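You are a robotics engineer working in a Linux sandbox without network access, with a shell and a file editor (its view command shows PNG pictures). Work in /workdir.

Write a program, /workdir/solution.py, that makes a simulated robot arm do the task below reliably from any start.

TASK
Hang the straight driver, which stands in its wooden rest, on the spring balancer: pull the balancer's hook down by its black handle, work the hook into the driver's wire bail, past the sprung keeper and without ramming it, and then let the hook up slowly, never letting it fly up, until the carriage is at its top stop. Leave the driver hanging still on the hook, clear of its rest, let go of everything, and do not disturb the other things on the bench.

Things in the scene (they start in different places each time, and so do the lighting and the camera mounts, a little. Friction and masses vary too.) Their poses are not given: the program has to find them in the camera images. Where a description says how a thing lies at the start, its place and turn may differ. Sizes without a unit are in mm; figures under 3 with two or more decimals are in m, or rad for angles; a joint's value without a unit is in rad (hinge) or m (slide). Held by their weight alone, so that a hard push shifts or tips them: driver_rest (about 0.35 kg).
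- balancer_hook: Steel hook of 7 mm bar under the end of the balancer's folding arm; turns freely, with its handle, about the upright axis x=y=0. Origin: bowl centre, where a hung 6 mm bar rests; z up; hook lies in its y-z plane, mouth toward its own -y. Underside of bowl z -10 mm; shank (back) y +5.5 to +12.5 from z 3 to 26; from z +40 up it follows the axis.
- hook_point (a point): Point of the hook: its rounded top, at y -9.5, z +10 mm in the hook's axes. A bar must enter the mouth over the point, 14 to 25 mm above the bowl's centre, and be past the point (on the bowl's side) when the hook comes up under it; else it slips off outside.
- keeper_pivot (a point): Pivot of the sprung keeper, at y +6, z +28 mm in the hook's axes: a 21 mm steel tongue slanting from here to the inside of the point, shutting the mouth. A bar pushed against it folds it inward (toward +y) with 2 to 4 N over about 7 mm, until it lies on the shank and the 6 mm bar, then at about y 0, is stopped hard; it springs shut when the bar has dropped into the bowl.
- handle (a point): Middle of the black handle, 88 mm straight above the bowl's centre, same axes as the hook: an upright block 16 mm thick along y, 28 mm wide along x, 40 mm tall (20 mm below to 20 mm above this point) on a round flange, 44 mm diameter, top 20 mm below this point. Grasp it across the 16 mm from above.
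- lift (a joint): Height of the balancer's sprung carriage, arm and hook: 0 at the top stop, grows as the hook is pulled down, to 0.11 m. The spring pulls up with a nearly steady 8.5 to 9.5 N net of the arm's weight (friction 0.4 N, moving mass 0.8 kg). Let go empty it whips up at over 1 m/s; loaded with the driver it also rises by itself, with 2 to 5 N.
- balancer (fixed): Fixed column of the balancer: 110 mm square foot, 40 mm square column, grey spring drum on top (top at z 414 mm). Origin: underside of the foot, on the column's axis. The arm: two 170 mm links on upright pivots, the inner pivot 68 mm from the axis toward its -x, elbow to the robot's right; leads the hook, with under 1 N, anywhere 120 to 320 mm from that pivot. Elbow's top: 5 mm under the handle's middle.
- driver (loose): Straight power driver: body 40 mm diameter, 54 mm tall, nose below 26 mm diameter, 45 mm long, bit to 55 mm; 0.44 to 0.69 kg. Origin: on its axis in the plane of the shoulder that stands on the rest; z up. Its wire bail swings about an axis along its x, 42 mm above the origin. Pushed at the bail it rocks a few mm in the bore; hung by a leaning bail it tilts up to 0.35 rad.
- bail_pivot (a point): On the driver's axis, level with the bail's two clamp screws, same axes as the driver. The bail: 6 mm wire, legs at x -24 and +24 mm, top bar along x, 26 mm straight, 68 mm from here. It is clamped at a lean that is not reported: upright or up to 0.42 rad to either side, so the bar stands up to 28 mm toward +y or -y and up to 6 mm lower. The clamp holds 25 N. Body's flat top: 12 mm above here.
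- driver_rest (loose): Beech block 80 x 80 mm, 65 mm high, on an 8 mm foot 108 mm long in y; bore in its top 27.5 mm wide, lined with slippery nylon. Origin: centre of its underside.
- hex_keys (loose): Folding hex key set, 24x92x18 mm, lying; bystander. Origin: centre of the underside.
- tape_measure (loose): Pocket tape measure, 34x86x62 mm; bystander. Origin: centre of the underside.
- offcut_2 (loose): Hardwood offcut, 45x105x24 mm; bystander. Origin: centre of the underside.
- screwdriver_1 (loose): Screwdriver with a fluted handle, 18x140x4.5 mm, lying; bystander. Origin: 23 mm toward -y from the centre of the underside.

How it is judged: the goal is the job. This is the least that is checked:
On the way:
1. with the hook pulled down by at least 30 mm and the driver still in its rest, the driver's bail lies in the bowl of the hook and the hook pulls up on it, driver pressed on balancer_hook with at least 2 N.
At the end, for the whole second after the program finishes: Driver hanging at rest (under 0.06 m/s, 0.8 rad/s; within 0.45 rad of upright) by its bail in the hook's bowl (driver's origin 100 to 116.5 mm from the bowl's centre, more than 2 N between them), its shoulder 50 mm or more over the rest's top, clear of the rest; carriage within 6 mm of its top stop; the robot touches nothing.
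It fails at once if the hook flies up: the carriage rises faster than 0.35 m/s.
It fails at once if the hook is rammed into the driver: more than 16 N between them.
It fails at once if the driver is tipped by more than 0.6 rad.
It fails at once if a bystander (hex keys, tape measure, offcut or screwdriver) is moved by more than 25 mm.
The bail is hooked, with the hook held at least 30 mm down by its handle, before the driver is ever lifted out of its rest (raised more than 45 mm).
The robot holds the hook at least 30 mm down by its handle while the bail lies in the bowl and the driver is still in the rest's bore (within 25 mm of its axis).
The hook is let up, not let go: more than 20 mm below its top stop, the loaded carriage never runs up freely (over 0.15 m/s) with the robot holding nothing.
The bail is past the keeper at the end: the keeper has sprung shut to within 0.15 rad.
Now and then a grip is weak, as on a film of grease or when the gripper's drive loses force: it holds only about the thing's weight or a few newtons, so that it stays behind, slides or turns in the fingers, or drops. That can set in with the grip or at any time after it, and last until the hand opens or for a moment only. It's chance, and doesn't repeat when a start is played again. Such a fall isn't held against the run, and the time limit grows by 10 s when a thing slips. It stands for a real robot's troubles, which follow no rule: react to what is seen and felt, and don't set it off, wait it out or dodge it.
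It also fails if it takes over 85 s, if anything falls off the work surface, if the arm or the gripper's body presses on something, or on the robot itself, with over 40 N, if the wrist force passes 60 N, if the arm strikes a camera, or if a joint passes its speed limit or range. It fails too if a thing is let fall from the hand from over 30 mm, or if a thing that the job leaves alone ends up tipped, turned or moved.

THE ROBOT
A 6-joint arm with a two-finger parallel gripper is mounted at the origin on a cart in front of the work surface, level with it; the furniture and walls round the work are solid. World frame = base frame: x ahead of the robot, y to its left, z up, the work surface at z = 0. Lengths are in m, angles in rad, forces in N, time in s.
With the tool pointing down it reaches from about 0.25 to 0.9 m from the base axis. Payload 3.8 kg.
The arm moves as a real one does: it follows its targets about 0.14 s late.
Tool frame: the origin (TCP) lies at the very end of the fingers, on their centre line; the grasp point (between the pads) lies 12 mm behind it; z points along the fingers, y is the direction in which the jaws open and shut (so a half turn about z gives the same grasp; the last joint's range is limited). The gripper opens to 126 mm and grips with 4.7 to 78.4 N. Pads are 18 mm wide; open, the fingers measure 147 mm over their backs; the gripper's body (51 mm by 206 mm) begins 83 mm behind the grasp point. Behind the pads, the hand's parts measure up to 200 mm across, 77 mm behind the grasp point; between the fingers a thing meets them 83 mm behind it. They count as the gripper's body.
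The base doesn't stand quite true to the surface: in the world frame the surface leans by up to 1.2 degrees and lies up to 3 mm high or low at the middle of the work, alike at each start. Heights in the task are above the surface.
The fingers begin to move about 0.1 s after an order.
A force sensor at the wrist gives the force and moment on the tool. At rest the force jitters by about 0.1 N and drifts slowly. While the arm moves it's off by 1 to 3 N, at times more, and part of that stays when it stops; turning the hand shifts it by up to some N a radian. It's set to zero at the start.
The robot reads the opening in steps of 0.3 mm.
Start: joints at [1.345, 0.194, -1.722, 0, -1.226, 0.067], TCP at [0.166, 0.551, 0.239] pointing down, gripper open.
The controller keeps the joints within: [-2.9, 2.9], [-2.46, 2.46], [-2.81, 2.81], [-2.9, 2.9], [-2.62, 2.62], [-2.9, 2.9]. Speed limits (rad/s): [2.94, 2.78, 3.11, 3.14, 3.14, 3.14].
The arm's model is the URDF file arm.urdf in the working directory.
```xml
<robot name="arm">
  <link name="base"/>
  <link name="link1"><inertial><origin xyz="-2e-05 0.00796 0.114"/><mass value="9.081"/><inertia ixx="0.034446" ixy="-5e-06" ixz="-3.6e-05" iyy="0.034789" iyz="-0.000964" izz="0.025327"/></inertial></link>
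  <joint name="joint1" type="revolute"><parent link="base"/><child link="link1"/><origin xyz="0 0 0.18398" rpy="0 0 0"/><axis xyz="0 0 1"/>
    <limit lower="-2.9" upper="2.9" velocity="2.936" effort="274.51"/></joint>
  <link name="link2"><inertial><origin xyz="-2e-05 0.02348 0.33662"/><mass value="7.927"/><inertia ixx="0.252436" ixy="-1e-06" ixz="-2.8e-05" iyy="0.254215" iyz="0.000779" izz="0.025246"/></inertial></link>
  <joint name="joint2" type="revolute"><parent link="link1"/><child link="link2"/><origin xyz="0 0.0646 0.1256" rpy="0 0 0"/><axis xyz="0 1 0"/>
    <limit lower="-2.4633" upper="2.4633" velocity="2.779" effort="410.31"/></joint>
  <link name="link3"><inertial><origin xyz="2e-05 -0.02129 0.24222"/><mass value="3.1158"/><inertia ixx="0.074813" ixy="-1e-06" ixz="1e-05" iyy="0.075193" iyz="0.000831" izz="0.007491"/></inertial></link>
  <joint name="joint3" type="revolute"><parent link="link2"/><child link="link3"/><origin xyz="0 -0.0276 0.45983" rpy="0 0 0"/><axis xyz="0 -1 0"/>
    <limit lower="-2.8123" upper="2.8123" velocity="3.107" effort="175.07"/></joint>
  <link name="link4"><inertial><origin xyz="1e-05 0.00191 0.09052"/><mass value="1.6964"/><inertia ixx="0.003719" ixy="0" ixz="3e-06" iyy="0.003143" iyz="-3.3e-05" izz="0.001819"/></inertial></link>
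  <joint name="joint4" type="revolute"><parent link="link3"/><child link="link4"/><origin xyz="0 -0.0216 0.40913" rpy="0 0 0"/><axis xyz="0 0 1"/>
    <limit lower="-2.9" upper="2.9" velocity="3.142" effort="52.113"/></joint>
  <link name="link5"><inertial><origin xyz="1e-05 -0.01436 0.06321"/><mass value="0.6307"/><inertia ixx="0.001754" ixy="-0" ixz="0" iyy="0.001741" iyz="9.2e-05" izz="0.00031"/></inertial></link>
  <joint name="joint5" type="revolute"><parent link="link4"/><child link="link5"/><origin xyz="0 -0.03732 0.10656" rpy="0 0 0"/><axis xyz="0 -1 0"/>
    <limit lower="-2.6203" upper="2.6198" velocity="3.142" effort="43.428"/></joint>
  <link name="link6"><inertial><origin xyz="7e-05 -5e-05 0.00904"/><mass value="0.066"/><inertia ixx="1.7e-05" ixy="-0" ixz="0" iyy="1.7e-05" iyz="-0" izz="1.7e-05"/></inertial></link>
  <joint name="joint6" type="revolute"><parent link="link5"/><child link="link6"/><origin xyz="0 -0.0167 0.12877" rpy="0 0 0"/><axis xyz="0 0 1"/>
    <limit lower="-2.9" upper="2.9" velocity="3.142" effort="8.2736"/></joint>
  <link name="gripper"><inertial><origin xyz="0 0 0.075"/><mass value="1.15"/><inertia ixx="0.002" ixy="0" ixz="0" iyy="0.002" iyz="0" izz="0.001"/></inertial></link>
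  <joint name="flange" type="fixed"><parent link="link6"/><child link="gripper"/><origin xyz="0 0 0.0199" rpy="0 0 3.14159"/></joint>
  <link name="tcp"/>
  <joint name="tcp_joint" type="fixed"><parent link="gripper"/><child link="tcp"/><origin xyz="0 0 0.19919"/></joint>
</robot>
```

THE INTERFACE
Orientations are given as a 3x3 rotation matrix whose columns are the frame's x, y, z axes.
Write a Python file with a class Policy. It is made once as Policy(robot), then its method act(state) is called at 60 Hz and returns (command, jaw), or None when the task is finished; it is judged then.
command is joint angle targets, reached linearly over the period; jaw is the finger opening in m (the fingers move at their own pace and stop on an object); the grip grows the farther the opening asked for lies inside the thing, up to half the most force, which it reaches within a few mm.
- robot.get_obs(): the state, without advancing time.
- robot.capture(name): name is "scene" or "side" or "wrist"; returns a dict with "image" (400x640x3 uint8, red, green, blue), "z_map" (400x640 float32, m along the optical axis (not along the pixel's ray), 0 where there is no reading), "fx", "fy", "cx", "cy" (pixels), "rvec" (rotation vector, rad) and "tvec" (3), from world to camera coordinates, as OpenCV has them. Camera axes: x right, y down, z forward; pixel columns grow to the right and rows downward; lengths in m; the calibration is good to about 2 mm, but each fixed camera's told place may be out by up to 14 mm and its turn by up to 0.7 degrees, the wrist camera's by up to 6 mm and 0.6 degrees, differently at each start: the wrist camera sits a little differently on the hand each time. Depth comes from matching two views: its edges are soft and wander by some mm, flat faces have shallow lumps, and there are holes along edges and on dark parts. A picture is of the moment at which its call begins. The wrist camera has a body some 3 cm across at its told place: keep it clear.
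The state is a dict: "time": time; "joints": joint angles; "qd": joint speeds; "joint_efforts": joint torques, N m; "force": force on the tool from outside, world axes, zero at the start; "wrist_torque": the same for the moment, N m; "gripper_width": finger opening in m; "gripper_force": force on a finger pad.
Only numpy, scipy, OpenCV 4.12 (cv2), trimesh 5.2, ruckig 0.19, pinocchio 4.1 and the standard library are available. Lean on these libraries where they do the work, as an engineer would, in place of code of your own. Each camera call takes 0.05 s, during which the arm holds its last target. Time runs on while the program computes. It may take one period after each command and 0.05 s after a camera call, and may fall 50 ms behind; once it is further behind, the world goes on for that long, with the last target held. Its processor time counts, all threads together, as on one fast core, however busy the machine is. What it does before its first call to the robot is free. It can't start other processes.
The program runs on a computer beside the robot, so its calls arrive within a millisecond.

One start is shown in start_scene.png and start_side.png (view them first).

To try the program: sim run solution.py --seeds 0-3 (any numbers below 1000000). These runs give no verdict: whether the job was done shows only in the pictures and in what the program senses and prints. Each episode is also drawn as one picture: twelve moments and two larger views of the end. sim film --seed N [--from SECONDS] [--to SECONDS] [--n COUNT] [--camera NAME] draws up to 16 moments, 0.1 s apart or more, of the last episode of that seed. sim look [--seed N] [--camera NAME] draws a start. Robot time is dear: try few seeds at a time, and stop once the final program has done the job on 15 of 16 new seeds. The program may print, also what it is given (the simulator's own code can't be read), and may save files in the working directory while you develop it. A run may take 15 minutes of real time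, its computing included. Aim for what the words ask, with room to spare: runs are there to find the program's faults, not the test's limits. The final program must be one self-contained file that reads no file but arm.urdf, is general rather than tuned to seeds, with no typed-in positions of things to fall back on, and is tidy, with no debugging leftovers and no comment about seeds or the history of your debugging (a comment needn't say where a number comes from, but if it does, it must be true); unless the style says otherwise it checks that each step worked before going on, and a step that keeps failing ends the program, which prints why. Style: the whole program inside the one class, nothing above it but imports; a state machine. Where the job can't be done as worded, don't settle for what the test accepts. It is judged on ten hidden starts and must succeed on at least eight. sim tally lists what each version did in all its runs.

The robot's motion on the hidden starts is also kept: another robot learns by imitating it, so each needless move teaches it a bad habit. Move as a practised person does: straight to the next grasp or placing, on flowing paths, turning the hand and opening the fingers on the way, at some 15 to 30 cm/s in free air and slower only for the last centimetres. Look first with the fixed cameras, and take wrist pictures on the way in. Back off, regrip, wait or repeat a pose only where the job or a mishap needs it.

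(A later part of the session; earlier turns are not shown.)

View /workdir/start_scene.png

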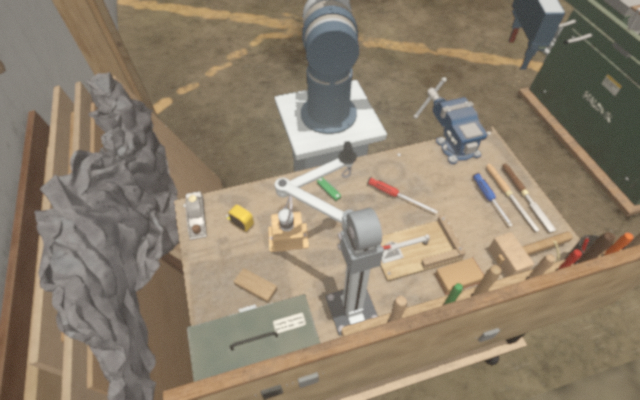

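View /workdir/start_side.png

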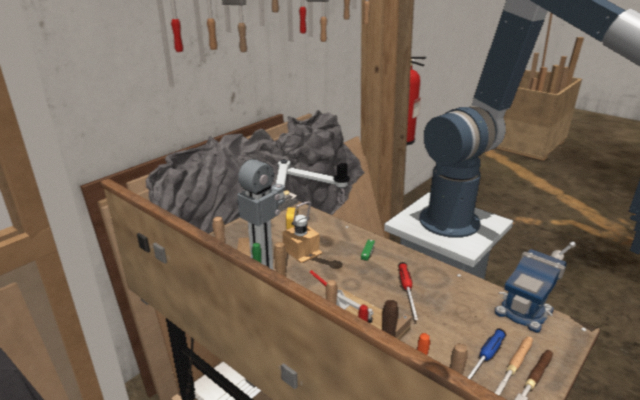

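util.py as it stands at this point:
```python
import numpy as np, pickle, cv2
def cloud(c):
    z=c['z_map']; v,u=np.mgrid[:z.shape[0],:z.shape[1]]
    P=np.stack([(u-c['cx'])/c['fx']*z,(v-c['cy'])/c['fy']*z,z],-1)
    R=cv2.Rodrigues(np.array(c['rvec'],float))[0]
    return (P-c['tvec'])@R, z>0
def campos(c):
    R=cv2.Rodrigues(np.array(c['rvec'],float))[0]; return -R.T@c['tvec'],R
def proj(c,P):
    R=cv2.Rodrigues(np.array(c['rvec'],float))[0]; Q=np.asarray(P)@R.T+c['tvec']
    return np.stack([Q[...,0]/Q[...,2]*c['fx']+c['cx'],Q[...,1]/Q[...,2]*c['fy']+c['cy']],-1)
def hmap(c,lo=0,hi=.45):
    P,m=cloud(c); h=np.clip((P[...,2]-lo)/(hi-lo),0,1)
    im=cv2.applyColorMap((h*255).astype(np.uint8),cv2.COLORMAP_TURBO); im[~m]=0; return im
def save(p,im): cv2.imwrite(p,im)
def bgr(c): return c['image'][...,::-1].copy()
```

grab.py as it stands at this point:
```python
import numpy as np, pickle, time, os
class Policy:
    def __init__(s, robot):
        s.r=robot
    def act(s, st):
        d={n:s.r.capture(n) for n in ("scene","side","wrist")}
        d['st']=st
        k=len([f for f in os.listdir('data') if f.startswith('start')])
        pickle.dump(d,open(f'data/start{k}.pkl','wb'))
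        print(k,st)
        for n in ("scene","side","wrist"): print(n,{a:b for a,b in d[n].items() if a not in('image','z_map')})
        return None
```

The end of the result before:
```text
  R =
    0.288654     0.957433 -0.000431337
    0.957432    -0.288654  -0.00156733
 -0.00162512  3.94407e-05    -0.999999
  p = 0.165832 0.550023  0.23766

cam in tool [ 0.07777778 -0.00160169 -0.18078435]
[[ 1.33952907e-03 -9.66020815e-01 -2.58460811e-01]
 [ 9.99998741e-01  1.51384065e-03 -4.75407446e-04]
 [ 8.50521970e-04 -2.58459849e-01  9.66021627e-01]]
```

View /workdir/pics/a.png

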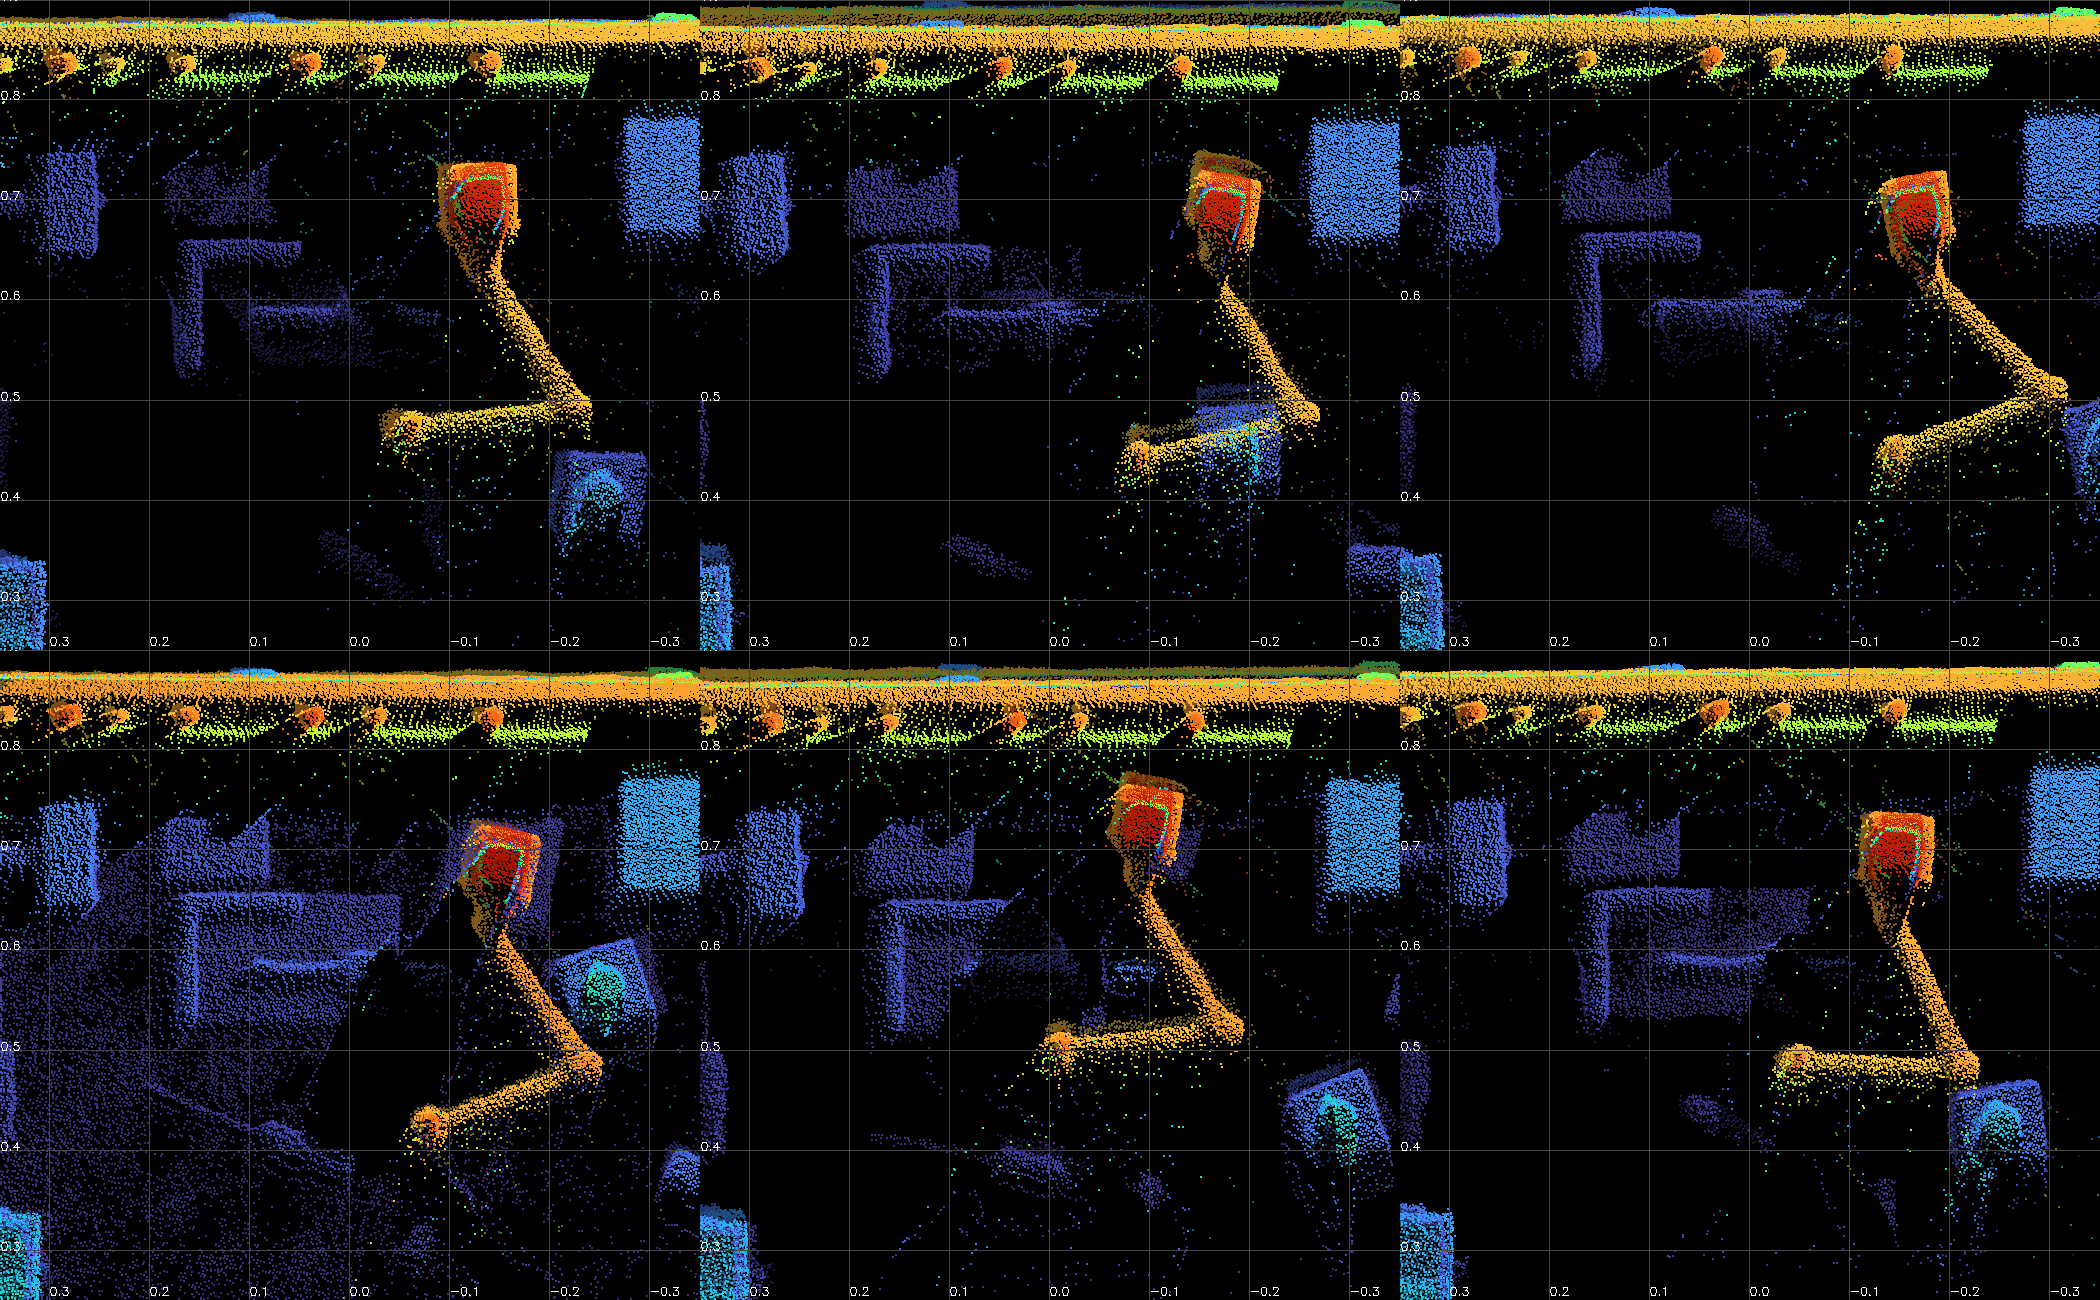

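```bash
cd /workdir; sed -i 's/^        print(k,st)//; /for n in ("scene","side","wrist"): print/d; s/k=len.*/k="%.3f"%(time.time()%100000)+str(os.getpid())+str(int(abs(d["scene"]["tvec"][0])*1e6))/' grab.py; sim run grab.py --seeds 6-15 | grep -c ran; ls data; python - <<'E'
from util import *
import glob
from scipy import ndimage as ni
tiles=[]
for f in sorted(glob.glob('data/start*.pkl')):
    d=pickle.load(open(f,'rb'))
    row=[]
    for n in('scene','side'):
        c=d[n];P,ok=cloud(c)
        s=ok&(P[...,2]>.315)&(P[...,2]<.37)&(P[...,0]>.3)&(P[...,0]<.58)&(abs(P[...,1])<.25)&(c['image'].max(2)<60)
        h=np.median(P[s],0); 
        u,v=proj(c,h-[0,0,.045])
        im=cv2.getRectSubPix(bgr(c),(36,60),(u,v))
        row.append(cv2.resize(im,None,fx=7,fy=7,interpolation=cv2.INTER_CUBIC))
        print(n,s.sum(),h.round(3),end=' ')
    print()
    tiles.append(np.hstack(row))
save('pics/a.png',np.vstack([np.hstack(tiles[i:i+4]) for i in range(0,16,4)]))
E
```

View /workdir/pics/a.png

```text
10
start0.pkl
start1.pkl
start14603.196108448572.pkl
start14603.37510806588.pkl
start14603.68610815157.pkl
start14603.88010824807.pkl
start14610.451111212271.pkl
start14610.748111828745.pkl
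start14610.8781115604.pkl
start14611.888112133684.pkl
start14616.878114424294.pkl
start14617.35511477532.pkl
start2.pkl
start3.pkl
start4.pkl
start5.pkl
numpy/_core/fromnumeric.py:3860: RuntimeWarning: Mean of empty slice.
  return _methods._mean(a, axis=axis, dtype=dtype,
numpy/_core/_methods.py:136: RuntimeWarning: invalid value encountered in divide
  ret = um.true_divide(
bash:  1161 Segmentation fault         python - <<'E'
from util import *
import glob
from scipy import ndimage as ni
tiles=[]
for f in sorted(glob.glob('data/start*.pkl')):
    d=pickle.load(open(f,'rb'))
    row=[]
    for n in('scene','side'):
        c=d[n];P,ok=cloud(c)
        s=ok&(P[...,2]>.315)&(P[...,2]<.37)&(P[...,0]>.3)&(P[...,0]<.58)&(abs(P[...,1])<.25)&(c['image'].max(2)<60)
        h=np.median(P[s],0); 
        u,v=proj(c,h-[0,0,.045])
        im=cv2.getRectSubPix(bgr(c),(36,60),(u,v))
        row.append(cv2.resize(im,None,fx=7,fy=7,interpolation=cv2.INTER_CUBIC))
        print(n,s.sum(),h.round(3),end=' ')
    print()
    tiles.append(np.hstack(row))
save('pics/a.png',np.vstack([np.hstack(tiles[i:i+4]) for i in range(0,16,4)]))
E
```

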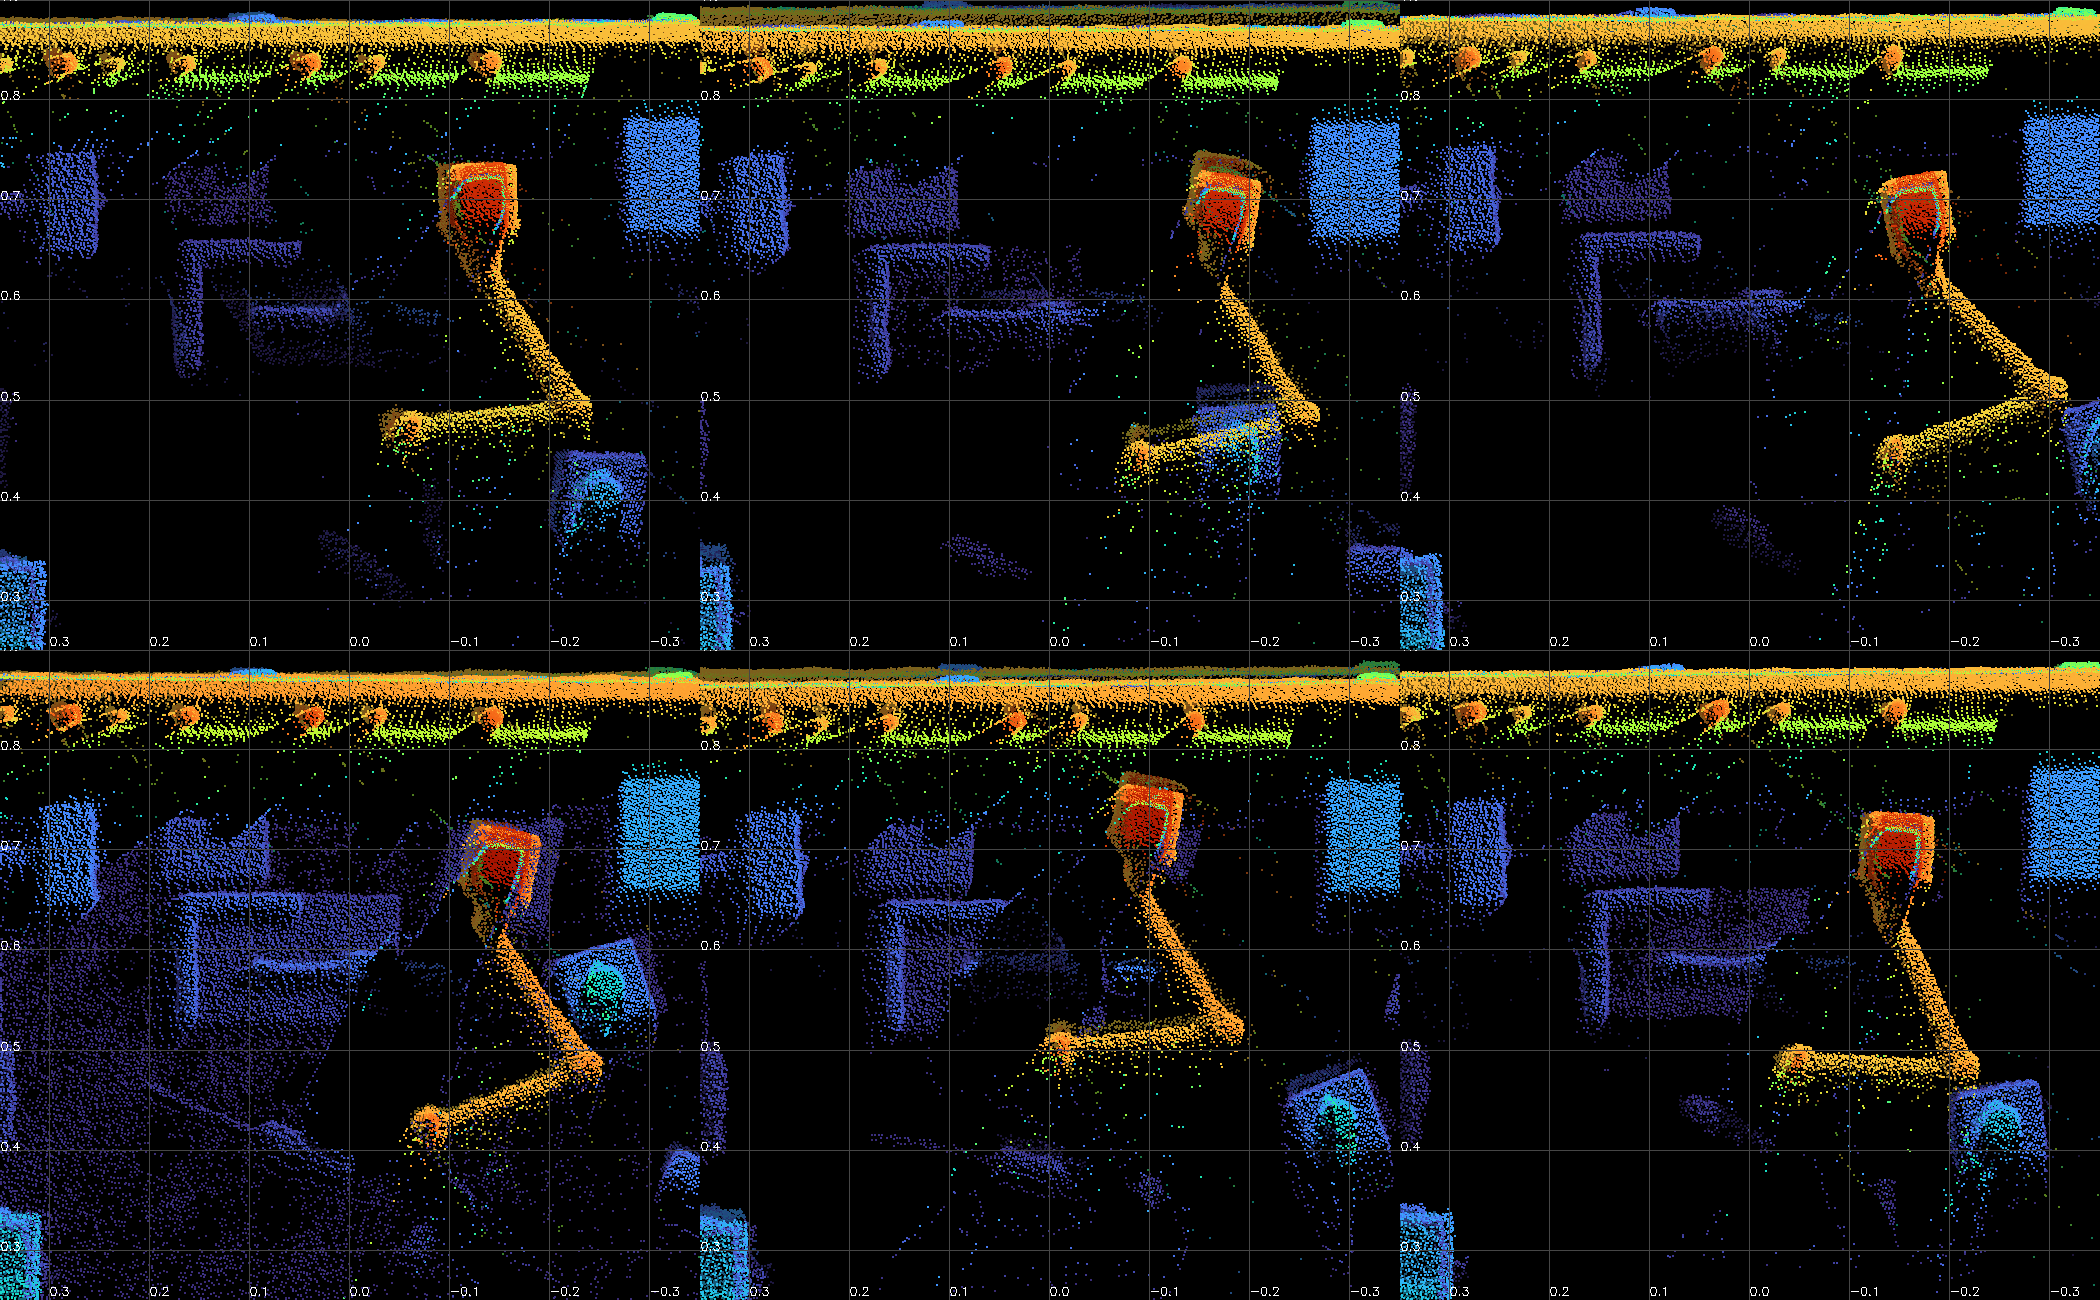

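```bash
cd /workdir; i=6; for f in data/start146*; do mv $f data/start$i.pkl; i=$((i+1)); done; python - <<'E'
from util import *
import glob
tiles=[]
for k in range(16):
    d=pickle.load(open(f'data/start{k}.pkl','rb'))
    row=[]
    for n in('scene','side'):
        c=d[n];P,ok=cloud(c)
        s=ok&(P[...,2]>.315)&(P[...,2]<.37)&(P[...,0]>.3)&(P[...,0]<.58)&(abs(P[...,1])<.25)&(c['image'].max(2)<90)
        h=np.median(P[s],0); 
        u,v=proj(c,h-[0,0,.045])
        im=cv2.getRectSubPix(bgr(c),(36,60),(u,v))
        row.append(cv2.resize(im,None,fx=7,fy=7,interpolation=cv2.INTER_CUBIC))
        print(n,s.sum(),h.round(3),np.median(c['image'][s],0),end=' ')
    print()
    tiles.append(np.hstack(row))
save('pics/a.png',np.vstack([np.hstack(tiles[i:i+4]) for i in range(0,16,4)]))
E
```

View /workdir/pics/a.png

```text
scene 49 [ 0.476 -0.062  0.324] [47. 47. 50.] side 111 [ 0.478 -0.043  0.329] [21. 20. 20.] 
scene 47 [ 0.448 -0.091  0.329] [47. 47. 46.] side 9 [ 0.466 -0.089  0.317] [27. 27. 26.] 
scene 48 [ 0.453 -0.146  0.326] [41.5 42.  40.5] side 60 [ 0.443 -0.137  0.328] [21. 20. 20.] 
scene 168 [ 0.432 -0.083  0.329] [75. 72. 69.] side 39 [ 0.432 -0.072  0.324] [20. 19. 20.] 
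scene 118 [ 0.508 -0.013  0.334] [71. 65. 60.] side 59 [ 0.516 -0.008  0.325] [36. 31. 29.] 
scene 75 [ 0.494 -0.049  0.329] [33. 33. 33.] side 63 [ 0.488 -0.039  0.325] [18. 16. 16.] 
scene 100 [ 0.451 -0.181  0.331] [34.  34.  35.5] side 22 [ 0.461 -0.177  0.319] [46.5 42.  39.5] 
scene 72 [ 0.473 -0.155  0.33 ] [82. 77. 75.] side 50 [ 0.462 -0.127  0.325] [17.5 16.  18.5] 
scene 58 [ 0.414 -0.163  0.326] [79.5 79.  76. ] side 77 [ 0.389 -0.163  0.331] [46. 41. 36.] 
scene 56 [ 0.456 -0.094  0.327] [72. 69. 65.] side 88 [ 0.456 -0.09   0.327] [48. 44. 41.] 
scene 90 [ 0.515 -0.069  0.334] [82. 75. 69.] side 107 [ 0.508 -0.062  0.328] [59. 51. 45.] 
scene 47 [ 0.466 -0.048  0.323] [39. 38. 40.] side 83 [ 0.462 -0.04   0.329] [17. 16. 17.] 
scene 70 [ 0.429 -0.065  0.332] [38.5 37.5 40. ] side 94 [ 0.448 -0.055  0.329] [48.  43.  39.5] 
scene 76 [ 0.472 -0.043  0.331] [38.  37.5 40.5] side 129 [ 0.472 -0.038  0.327] [22. 22. 23.] 
scene 87 [ 0.44  -0.132  0.331] [77. 76. 71.] side 30 [ 0.455 -0.139  0.323] [18.5 18.5 18. ] 
scene 80 [ 0.503 -0.073  0.327] [36.  34.  35.5] side 87 [ 0.499 -0.057  0.328] [16. 15. 16.]
```

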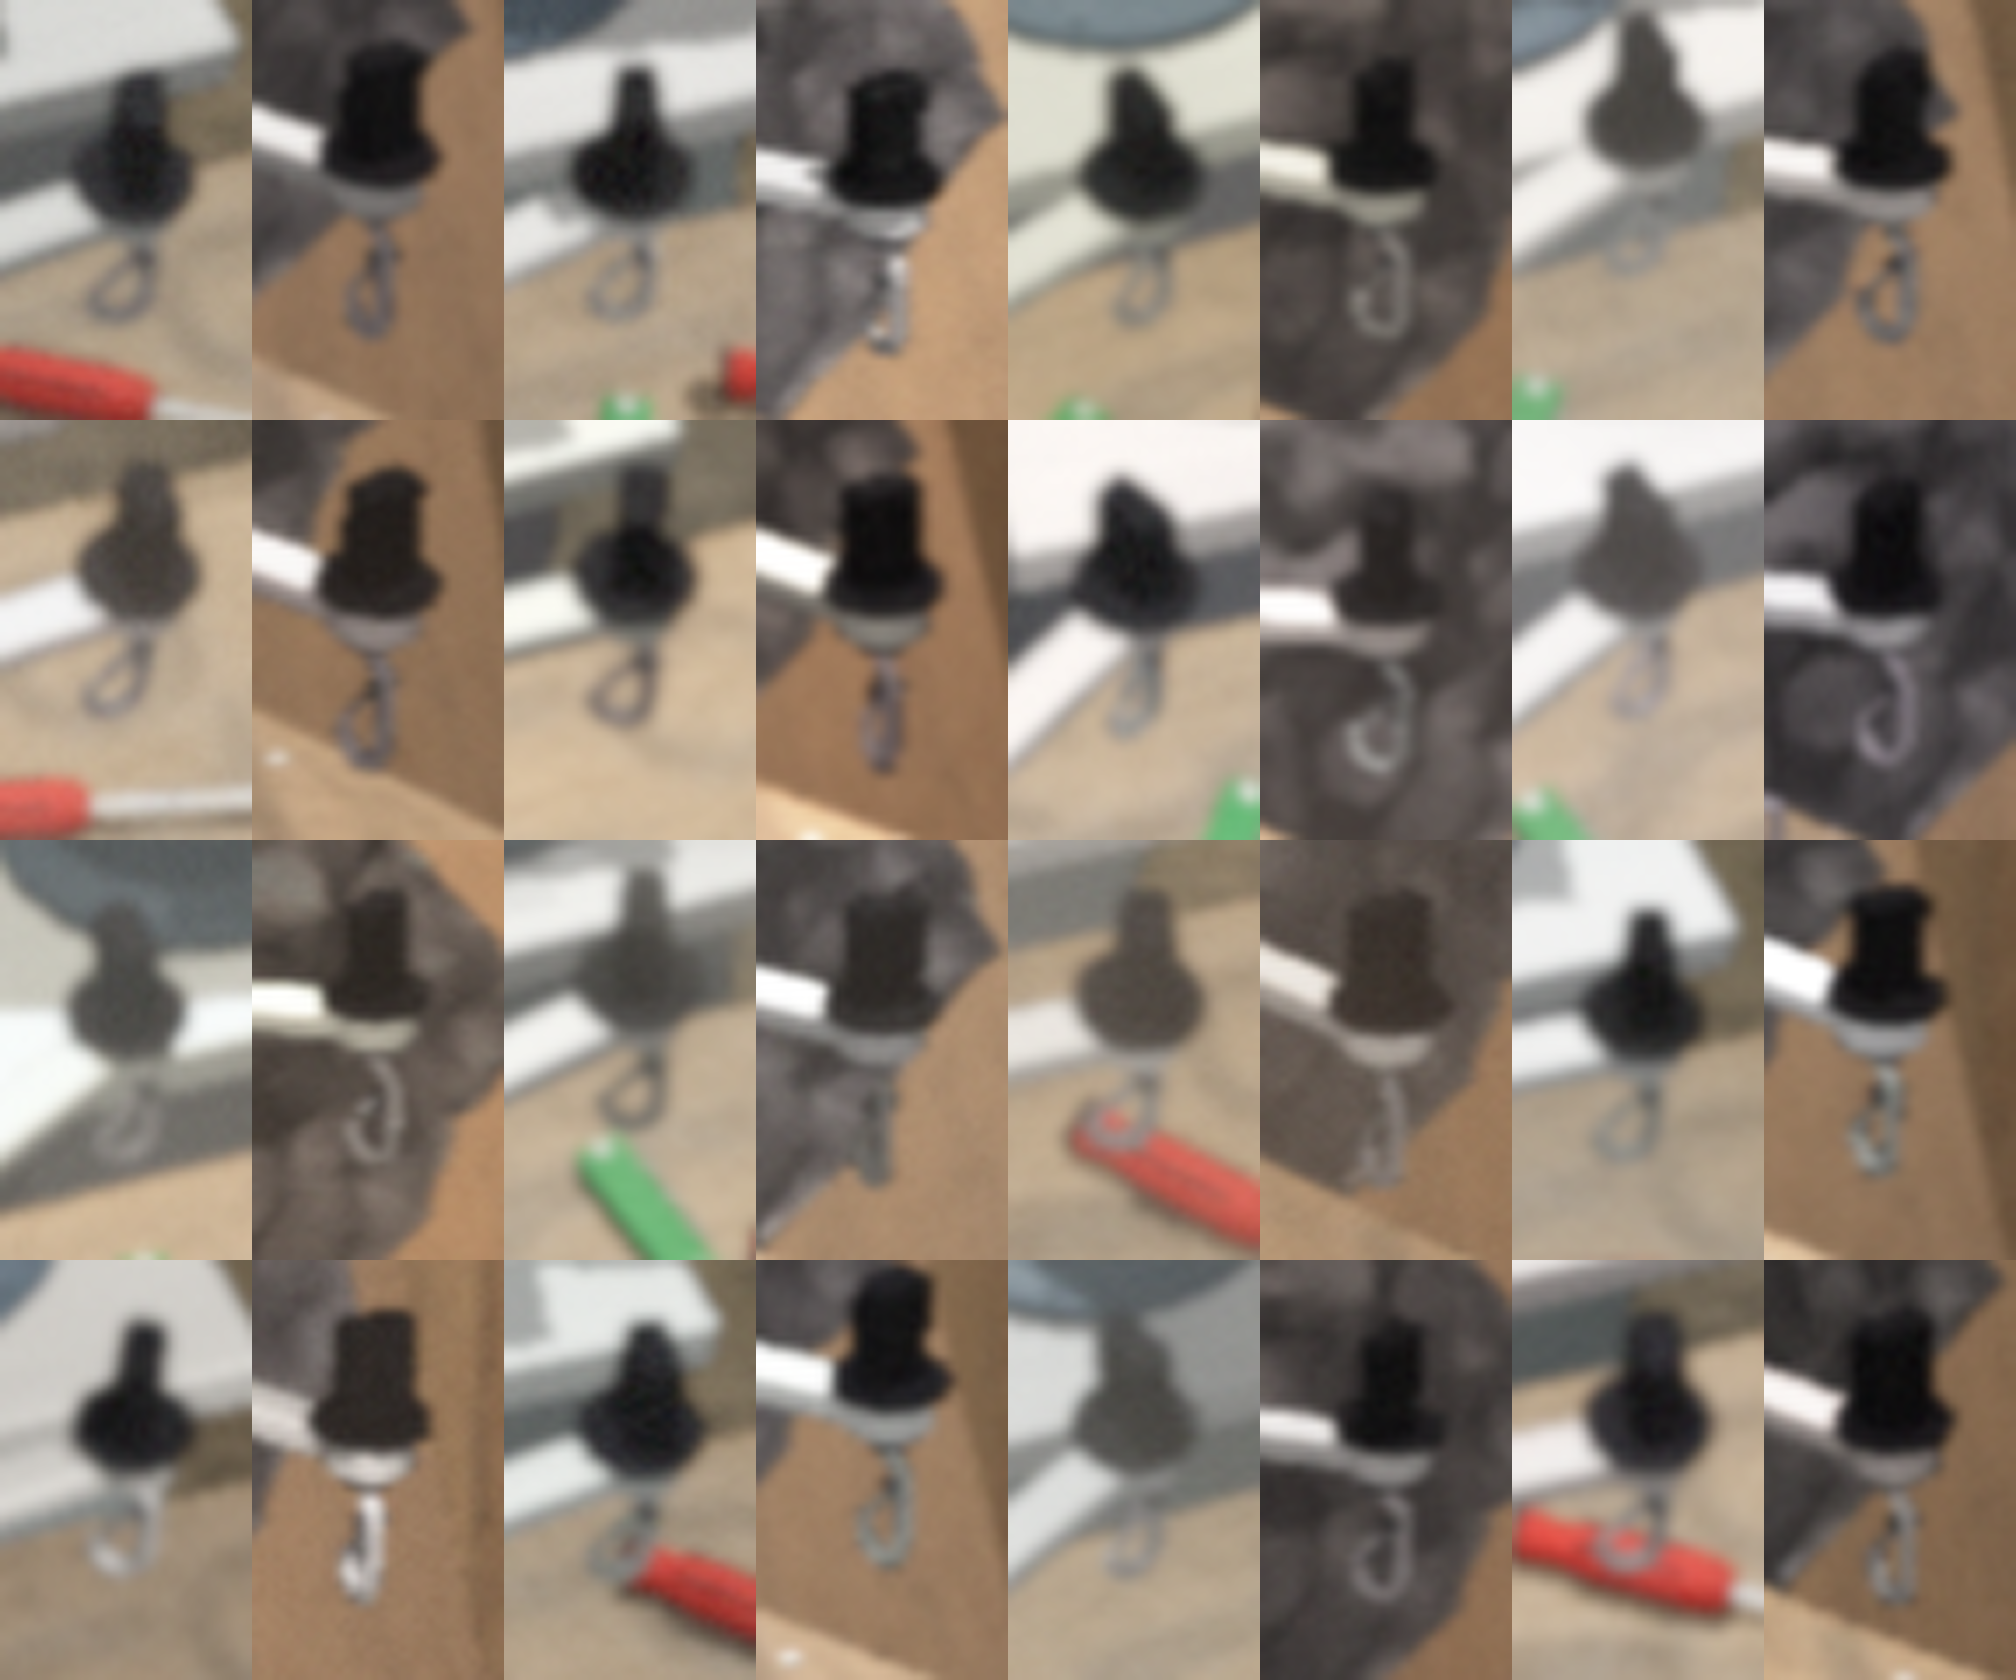

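```bash
cd /workdir; cat > coarse.py <<'E'
from util import *
import time
def plane(P):
    P=P[(abs(P[:,2])<.04)&(P[:,0]>.25)&(P[:,0]<.8)&(abs(P[:,1])<.45)][::7]
    A=np.c_[P[:,:2],np.ones(len(P))]; k=np.array([0,0,np.median(P[:,2])])
    for t in(.015,.008,.005,.003,.003):
        s=abs(A@k-P[:,2])<t; k=np.linalg.lstsq(A[s],P[s,2],rcond=None)[0]
    return k
if __name__=='__main__':
  ims=[];K=[]
  for i in range(16):
    d=pickle.load(open(f'data/start{i}.pkl','rb'))
    im=np.zeros((450,500,3),np.uint8)
    for n in('side','scene'):
        P,ok=cloud(d[n]);P=P[ok];k=plane(P); P[:,2]-=P[:,:2]@k[:2]+k[2]
        K.append([k[0],k[1],k[2]+.5*k[0]-.1*k[1]])
        W=P[(P[:,0]>.3)&(P[:,0]<.79)&(abs(P[:,1]+.1)<.3)]
        print(i,n,np.round(K[-1],4),'drum',np.sort(W[:,2])[-30].round(4),'handle',np.sort(W[W[:,0]<.58,2])[-8].round(4))
        P=P[P[:,2]<.6]; P=P[np.argsort(P[:,2])]
        u=((.05-P[:,1])*1000).astype(int);v=((.78-P[:,0])*1000).astype(int)
        s=(u>=0)&(u<499)&(v>=0)&(v<449)&(P[:,2]>.015)
        col=cv2.applyColorMap((np.clip(P[s,2]/.45,0,1)*255).astype(np.uint8)[:,None],cv2.COLORMAP_TURBO)[:,0]
        if n=='side': col=col//2
        for a in(0,1):
            for b in (0,1): im[v[s]+a,u[s]+b]=col
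    im[-1]=255;im[:,-1]=255
    ims.append(im)
  print(np.mean(K[::2],0),np.mean(K[1::2],0),np.std(K,0))
  save('pics/a.png',np.vstack([np.hstack(ims[i:i+4]) for i in range(0,16,4)]))
E
python coarse.py
```

View /workdir/pics/a.png

```text
0 side [ 0.0123 -0.0126  0.0006] drum 0.4125 handle 0.3404
0 scene [ 0.0112 -0.0066 -0.0146] drum 0.4161 handle 0.3425
1 side [ 0.0158  0.0058 -0.0196] drum 0.4122 handle 0.3362
1 scene [ 0.0093  0.0094 -0.0073] drum 0.4149 handle 0.3415
2 side [ 0.0018 -0.0044 -0.006 ] drum 0.4139 handle 0.34
2 scene [ 0.01    0.006  -0.0113] drum 0.4157 handle 0.3418
3 side [-0.0046  0.0047 -0.0075] drum 0.4154 handle 0.3358
3 scene [-0.0001  0.0082  0.0132] drum 0.4145 handle 0.3411
4 side [ 0.0007  0.004  -0.0073] drum 0.4128 handle 0.3388
4 scene [ 0.0014 -0.003   0.0066] drum 0.4146 handle 0.342
5 side [ 0.0094  0.0039 -0.0058] drum 0.4119 handle 0.3375
5 scene [ 0.0039 -0.0066 -0.0011] drum 0.4151 handle 0.3424
6 side [ 0.003   0.0068 -0.0168] drum 0.4111 handle 0.3384
6 scene [ 0.0093  0.0068 -0.0028] drum 0.4163 handle 0.3421
7 side [ 0.0131 -0.0025 -0.0079] drum 0.4143 handle 0.3389
7 scene [ 0.013  -0.0001  0.0016] drum 0.4141 handle 0.3406
8 side [ 0.0036 -0.0079  0.0035] drum 0.4132 handle 0.3429
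8 scene [ 0.0156 -0.009  -0.0118] drum 0.4144 handle 0.3415
9 side [ 0.0072 -0.0011 -0.0034] drum 0.4121 handle 0.3397
9 scene [0.0027 0.0025 0.0001] drum 0.4145 handle 0.3414
10 side [ 0.0066  0.0038 -0.0034] drum 0.4115 handle 0.3415
10 scene [0.0114 0.0044 0.0001] drum 0.4144 handle 0.3432
11 side [ 0.0074 -0.0022  0.0019] drum 0.4125 handle 0.3364
11 scene [ 0.0127 -0.0064 -0.0137] drum 0.414 handle 0.341
12 side [ 0.0114 -0.0001  0.0005] drum 0.412 handle 0.339
12 scene [ 0.0017 -0.0046 -0.0035] drum 0.4151 handle 0.3412
13 side [-0.0011 -0.0013  0.011 ] drum 0.4113 handle 0.3384
13 scene [ 0.01   -0.0033 -0.0041] drum 0.4158 handle 0.3424
14 side [ 0.0112 -0.0054 -0.009 ] drum 0.4104 handle 0.3359
14 scene [ 0.0096  0.0077 -0.0035] drum 0.4149 handle 0.3426
15 side [ 0.0014 -0.0023 -0.0027] drum 0.4111 handle 0.3391
15 scene [ 0.0095  0.0067 -0.007 ] drum 0.4139 handle 0.3395
[ 0.00621516 -0.00067814 -0.00448658] [ 0.00820082  0.00074439 -0.00369678] [0.00520353 0.00573946 0.00721406]
```

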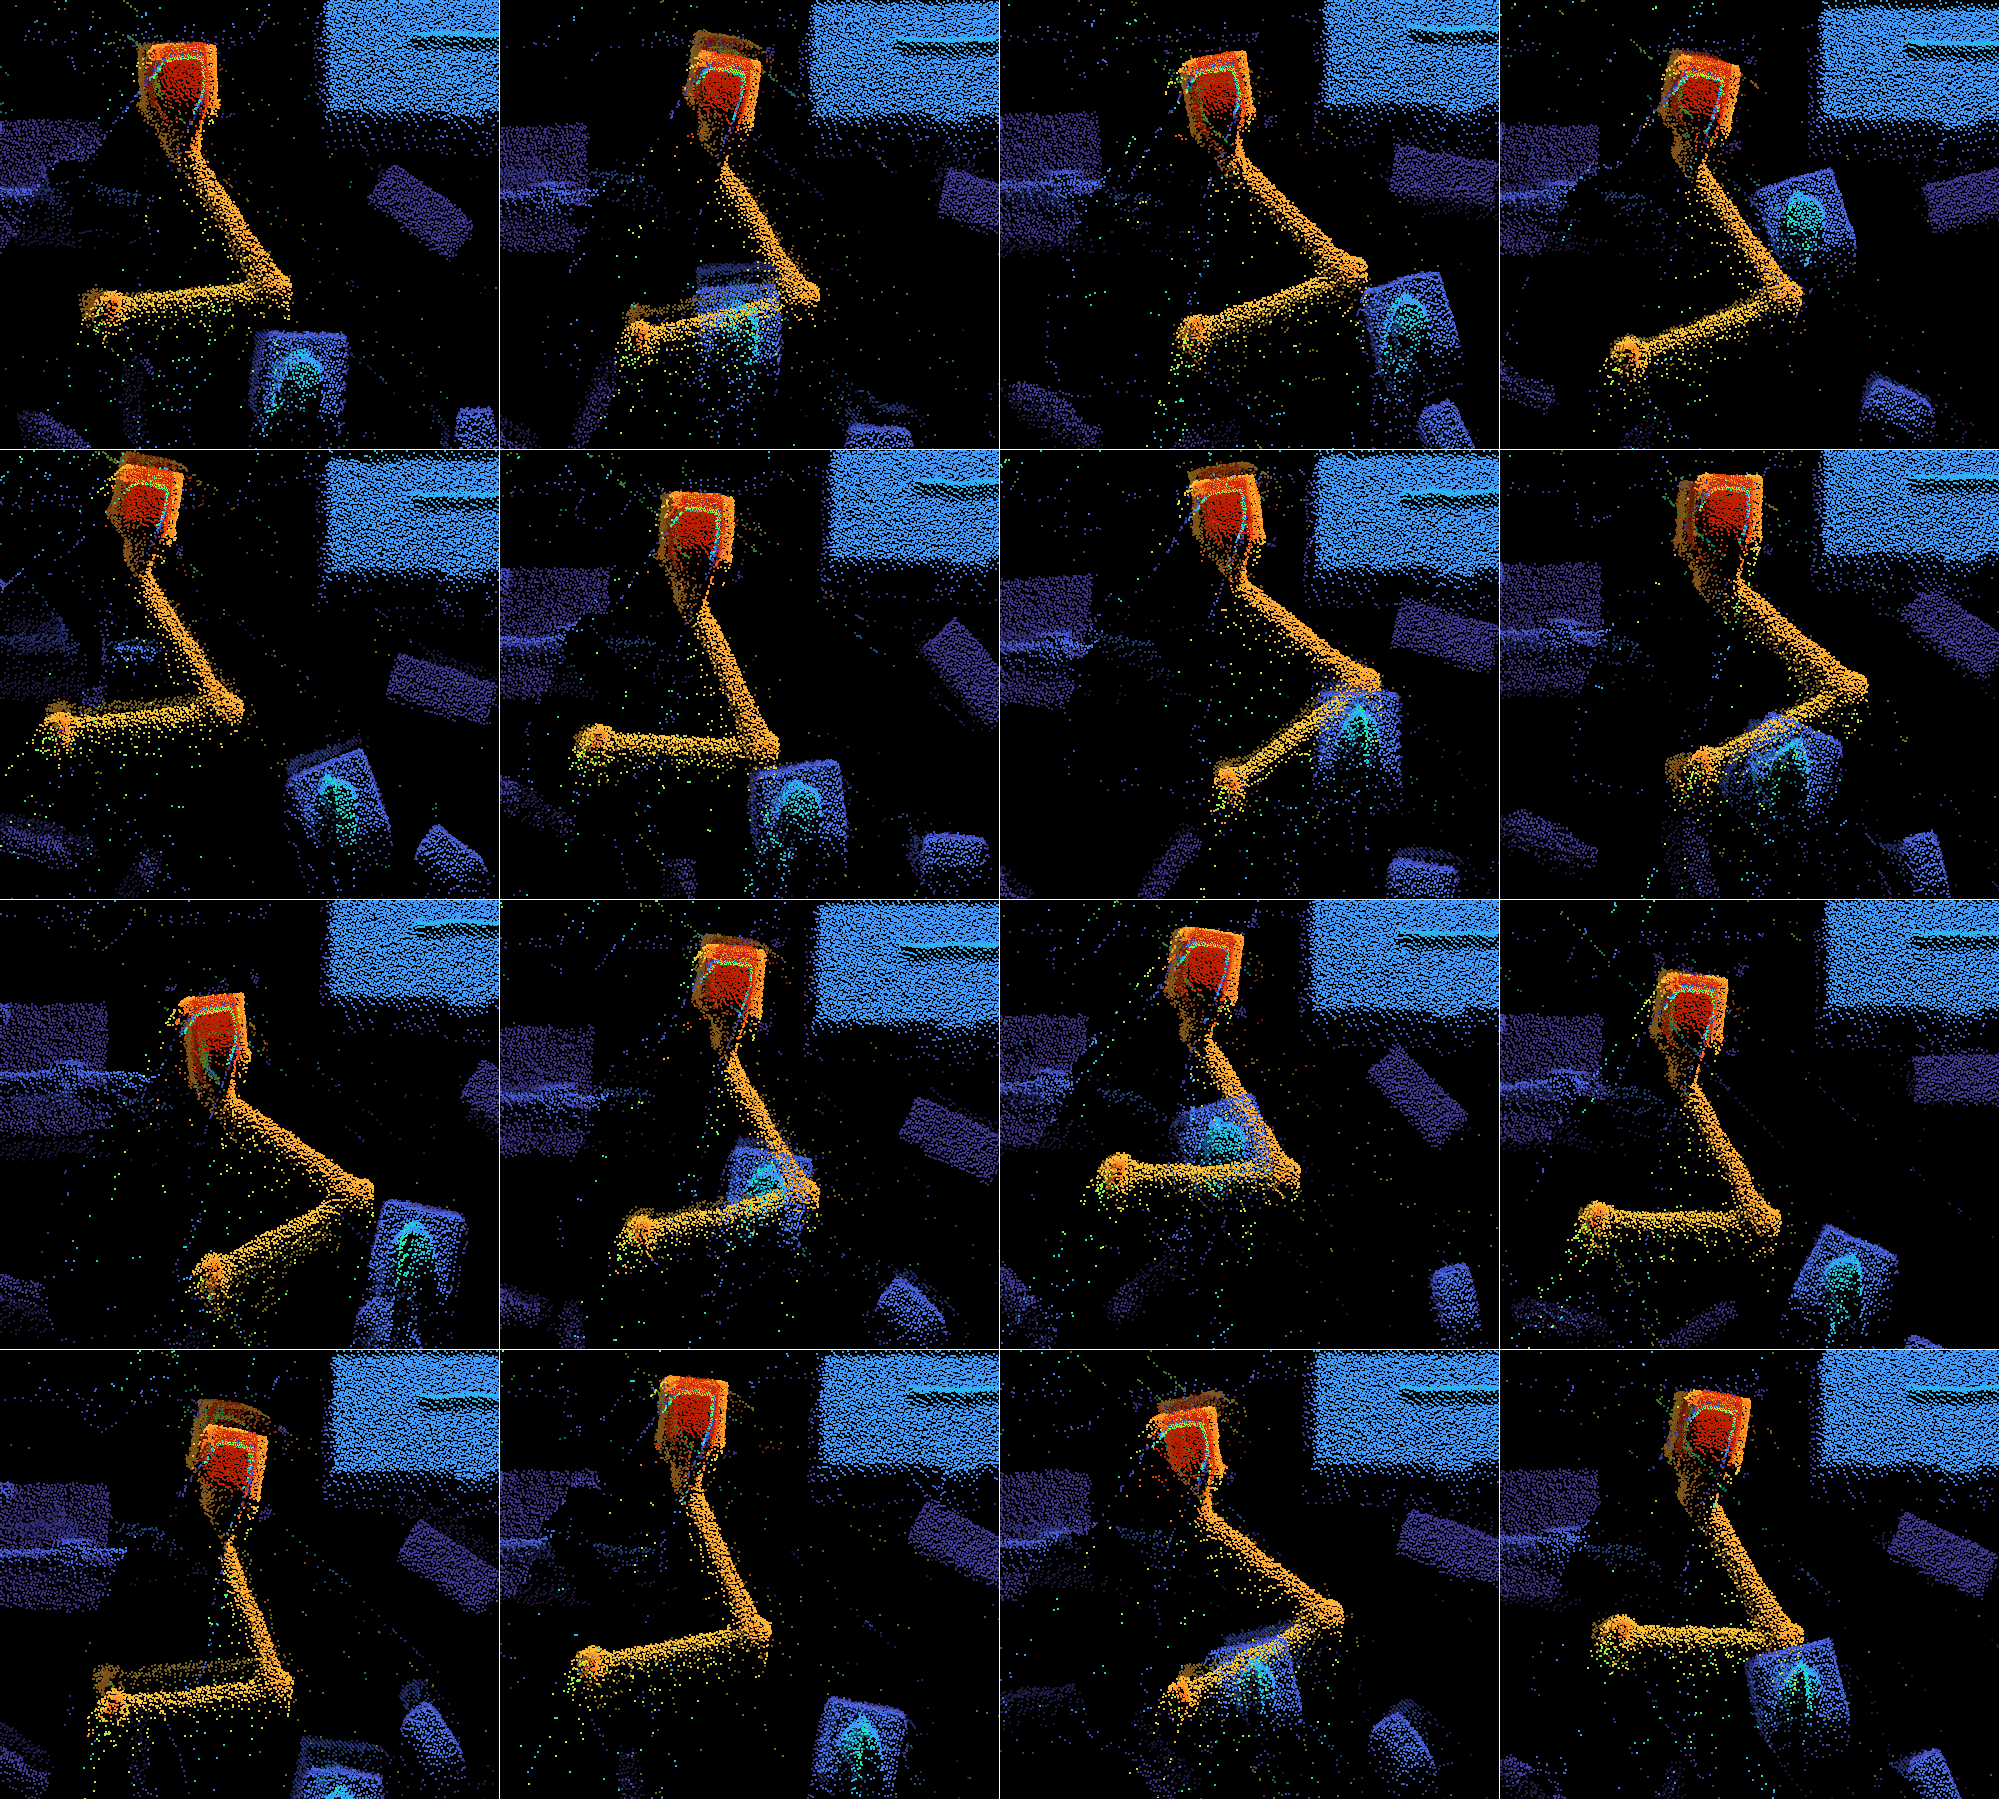

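```bash
cd /workdir; cat > ex1.py <<'E'
import numpy as np, pickle, time, os, cv2, pinocchio as pin
def cloud(c):
    z=c['z_map']; v,u=np.mgrid[:z.shape[0],:z.shape[1]]
    P=np.stack([(u-c['cx'])/c['fx']*z,(v-c['cy'])/c['fy']*z,z],-1)
    R=cv2.Rodrigues(np.array(c['rvec'],float))[0]
    return (P-c['tvec'])@R, z>0
class Policy:
    def __init__(s, robot):
        s.r=robot; s.m=pin.buildModelFromUrdf('arm.urdf'); s.d=s.m.createData(); s.f=s.m.getFrameId('tcp'); s.g=s.run(); s.jaw=.126; s.log=[]; s.pics=[]
    def fk(s,q):
        pin.framesForwardKinematics(s.m,s.d,q); return s.d.oMf[s.f].copy()
    def go(s,p):
        c,n=np.cos(p[3]),np.sin(p[3]); T=pin.SE3(np.array([[c,n,0],[n,-c,0],[0,0,-1.]]),np.array(p[:3]))
        for _ in range(3):
            e=pin.log6(s.fk(s.q).actInv(T)).vector
            s.q=s.q+np.linalg.solve(pin.computeFrameJacobian(s.m,s.d,s.q,s.f),e)
        s.p=np.array(p)
    def act(s,st):
        s.st=st
        try: next(s.g)
        except StopIteration:
            pickle.dump((s.log,s.pics),open(f'data/ex1_{s.tag}.pkl','wb')); return None
        s.log.append((st,s.q.copy()))
        return s.q,s.jaw
    def snap(s,n='wrist'):
        st=s.r.get_obs(); c=s.r.capture(n); c['st']=st; c['name']=n; s.pics.append(c); return c
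    def run(s):
        s.q=np.array(s.st['joints']); T=s.fk(s.q); p0=np.r_[T.translation,np.arctan2(T.rotation[1,0],T.rotation[0,0])]
        c=s.snap('scene'); s.snap('side'); s.snap(); s.tag=int(abs(c['tvec'][0])*1e5); print(s.tag)
        P,ok=cloud(c)
        m=ok&(P[...,2]>.315)&(P[...,2]<.37)&(P[...,0]>.3)&(P[...,0]<.58)&(abs(P[...,1])<.25)&(c['image'].max(2)<90)
        h=np.median(P[m],0); g=np.r_[h[:2],.365,0]
        B=[p0,p0+[.1,-.15,.15,-.4],g+[0,0.0,.12,0],g]; s.jaw=.06
        N=200
        for i in range(N+1):
            t=i/N; u=t*t*(3-2*t)
            s.go((1-u)**3*B[0]+3*u*(1-u)**2*B[1]+3*u*u*(1-u)*B[2]+u**3*B[3]); yield
            if i>=100 and i%20==0: s.snap()
        for i in range(30): yield
        s.snap()
E
sim run ex1.py --seeds 0-2; ls data pics
```

```text
seed 0: ran (5.65 s)
  peaks (forces smoothed over 0.04 s; joint_speed as a share of its limit): {'wrist_N': 1.97, 'joint_speed': 0.34}
  printed:
    1013
seed 1: ran (5.65 s)
  peaks (forces smoothed over 0.04 s; joint_speed as a share of its limit): {'wrist_N': 2.17, 'joint_speed': 0.39}
  printed:
    3020
seed 2: ran (5.65 s)
  peaks (forces smoothed over 0.04 s; joint_speed as a share of its limit): {'wrist_N': 2.01, 'joint_speed': 0.35}
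  printed:
    1262
seed 0 drawn, picture: /workdir/pics/film_19_0.png
seed 1 drawn, picture: /workdir/pics/film_19_1.png
seed 2 drawn, picture: /workdir/pics/film_19_2.png
3 run
data:
ex1_1013.pkl
ex1_1262.pkl
ex1_3020.pkl
start0.pkl
start1.pkl
start10.pkl
start11.pkl
start12.pkl
start13.pkl
start14.pkl
start15.pkl
start2.pkl
start3.pkl
start4.pkl
start5.pkl
start6.pkl
start7.pkl
start8.pkl
start9.pkl

pics:
a.png
b.png
c.png
film_19_0.png
film_19_1.png
film_19_2.png
```

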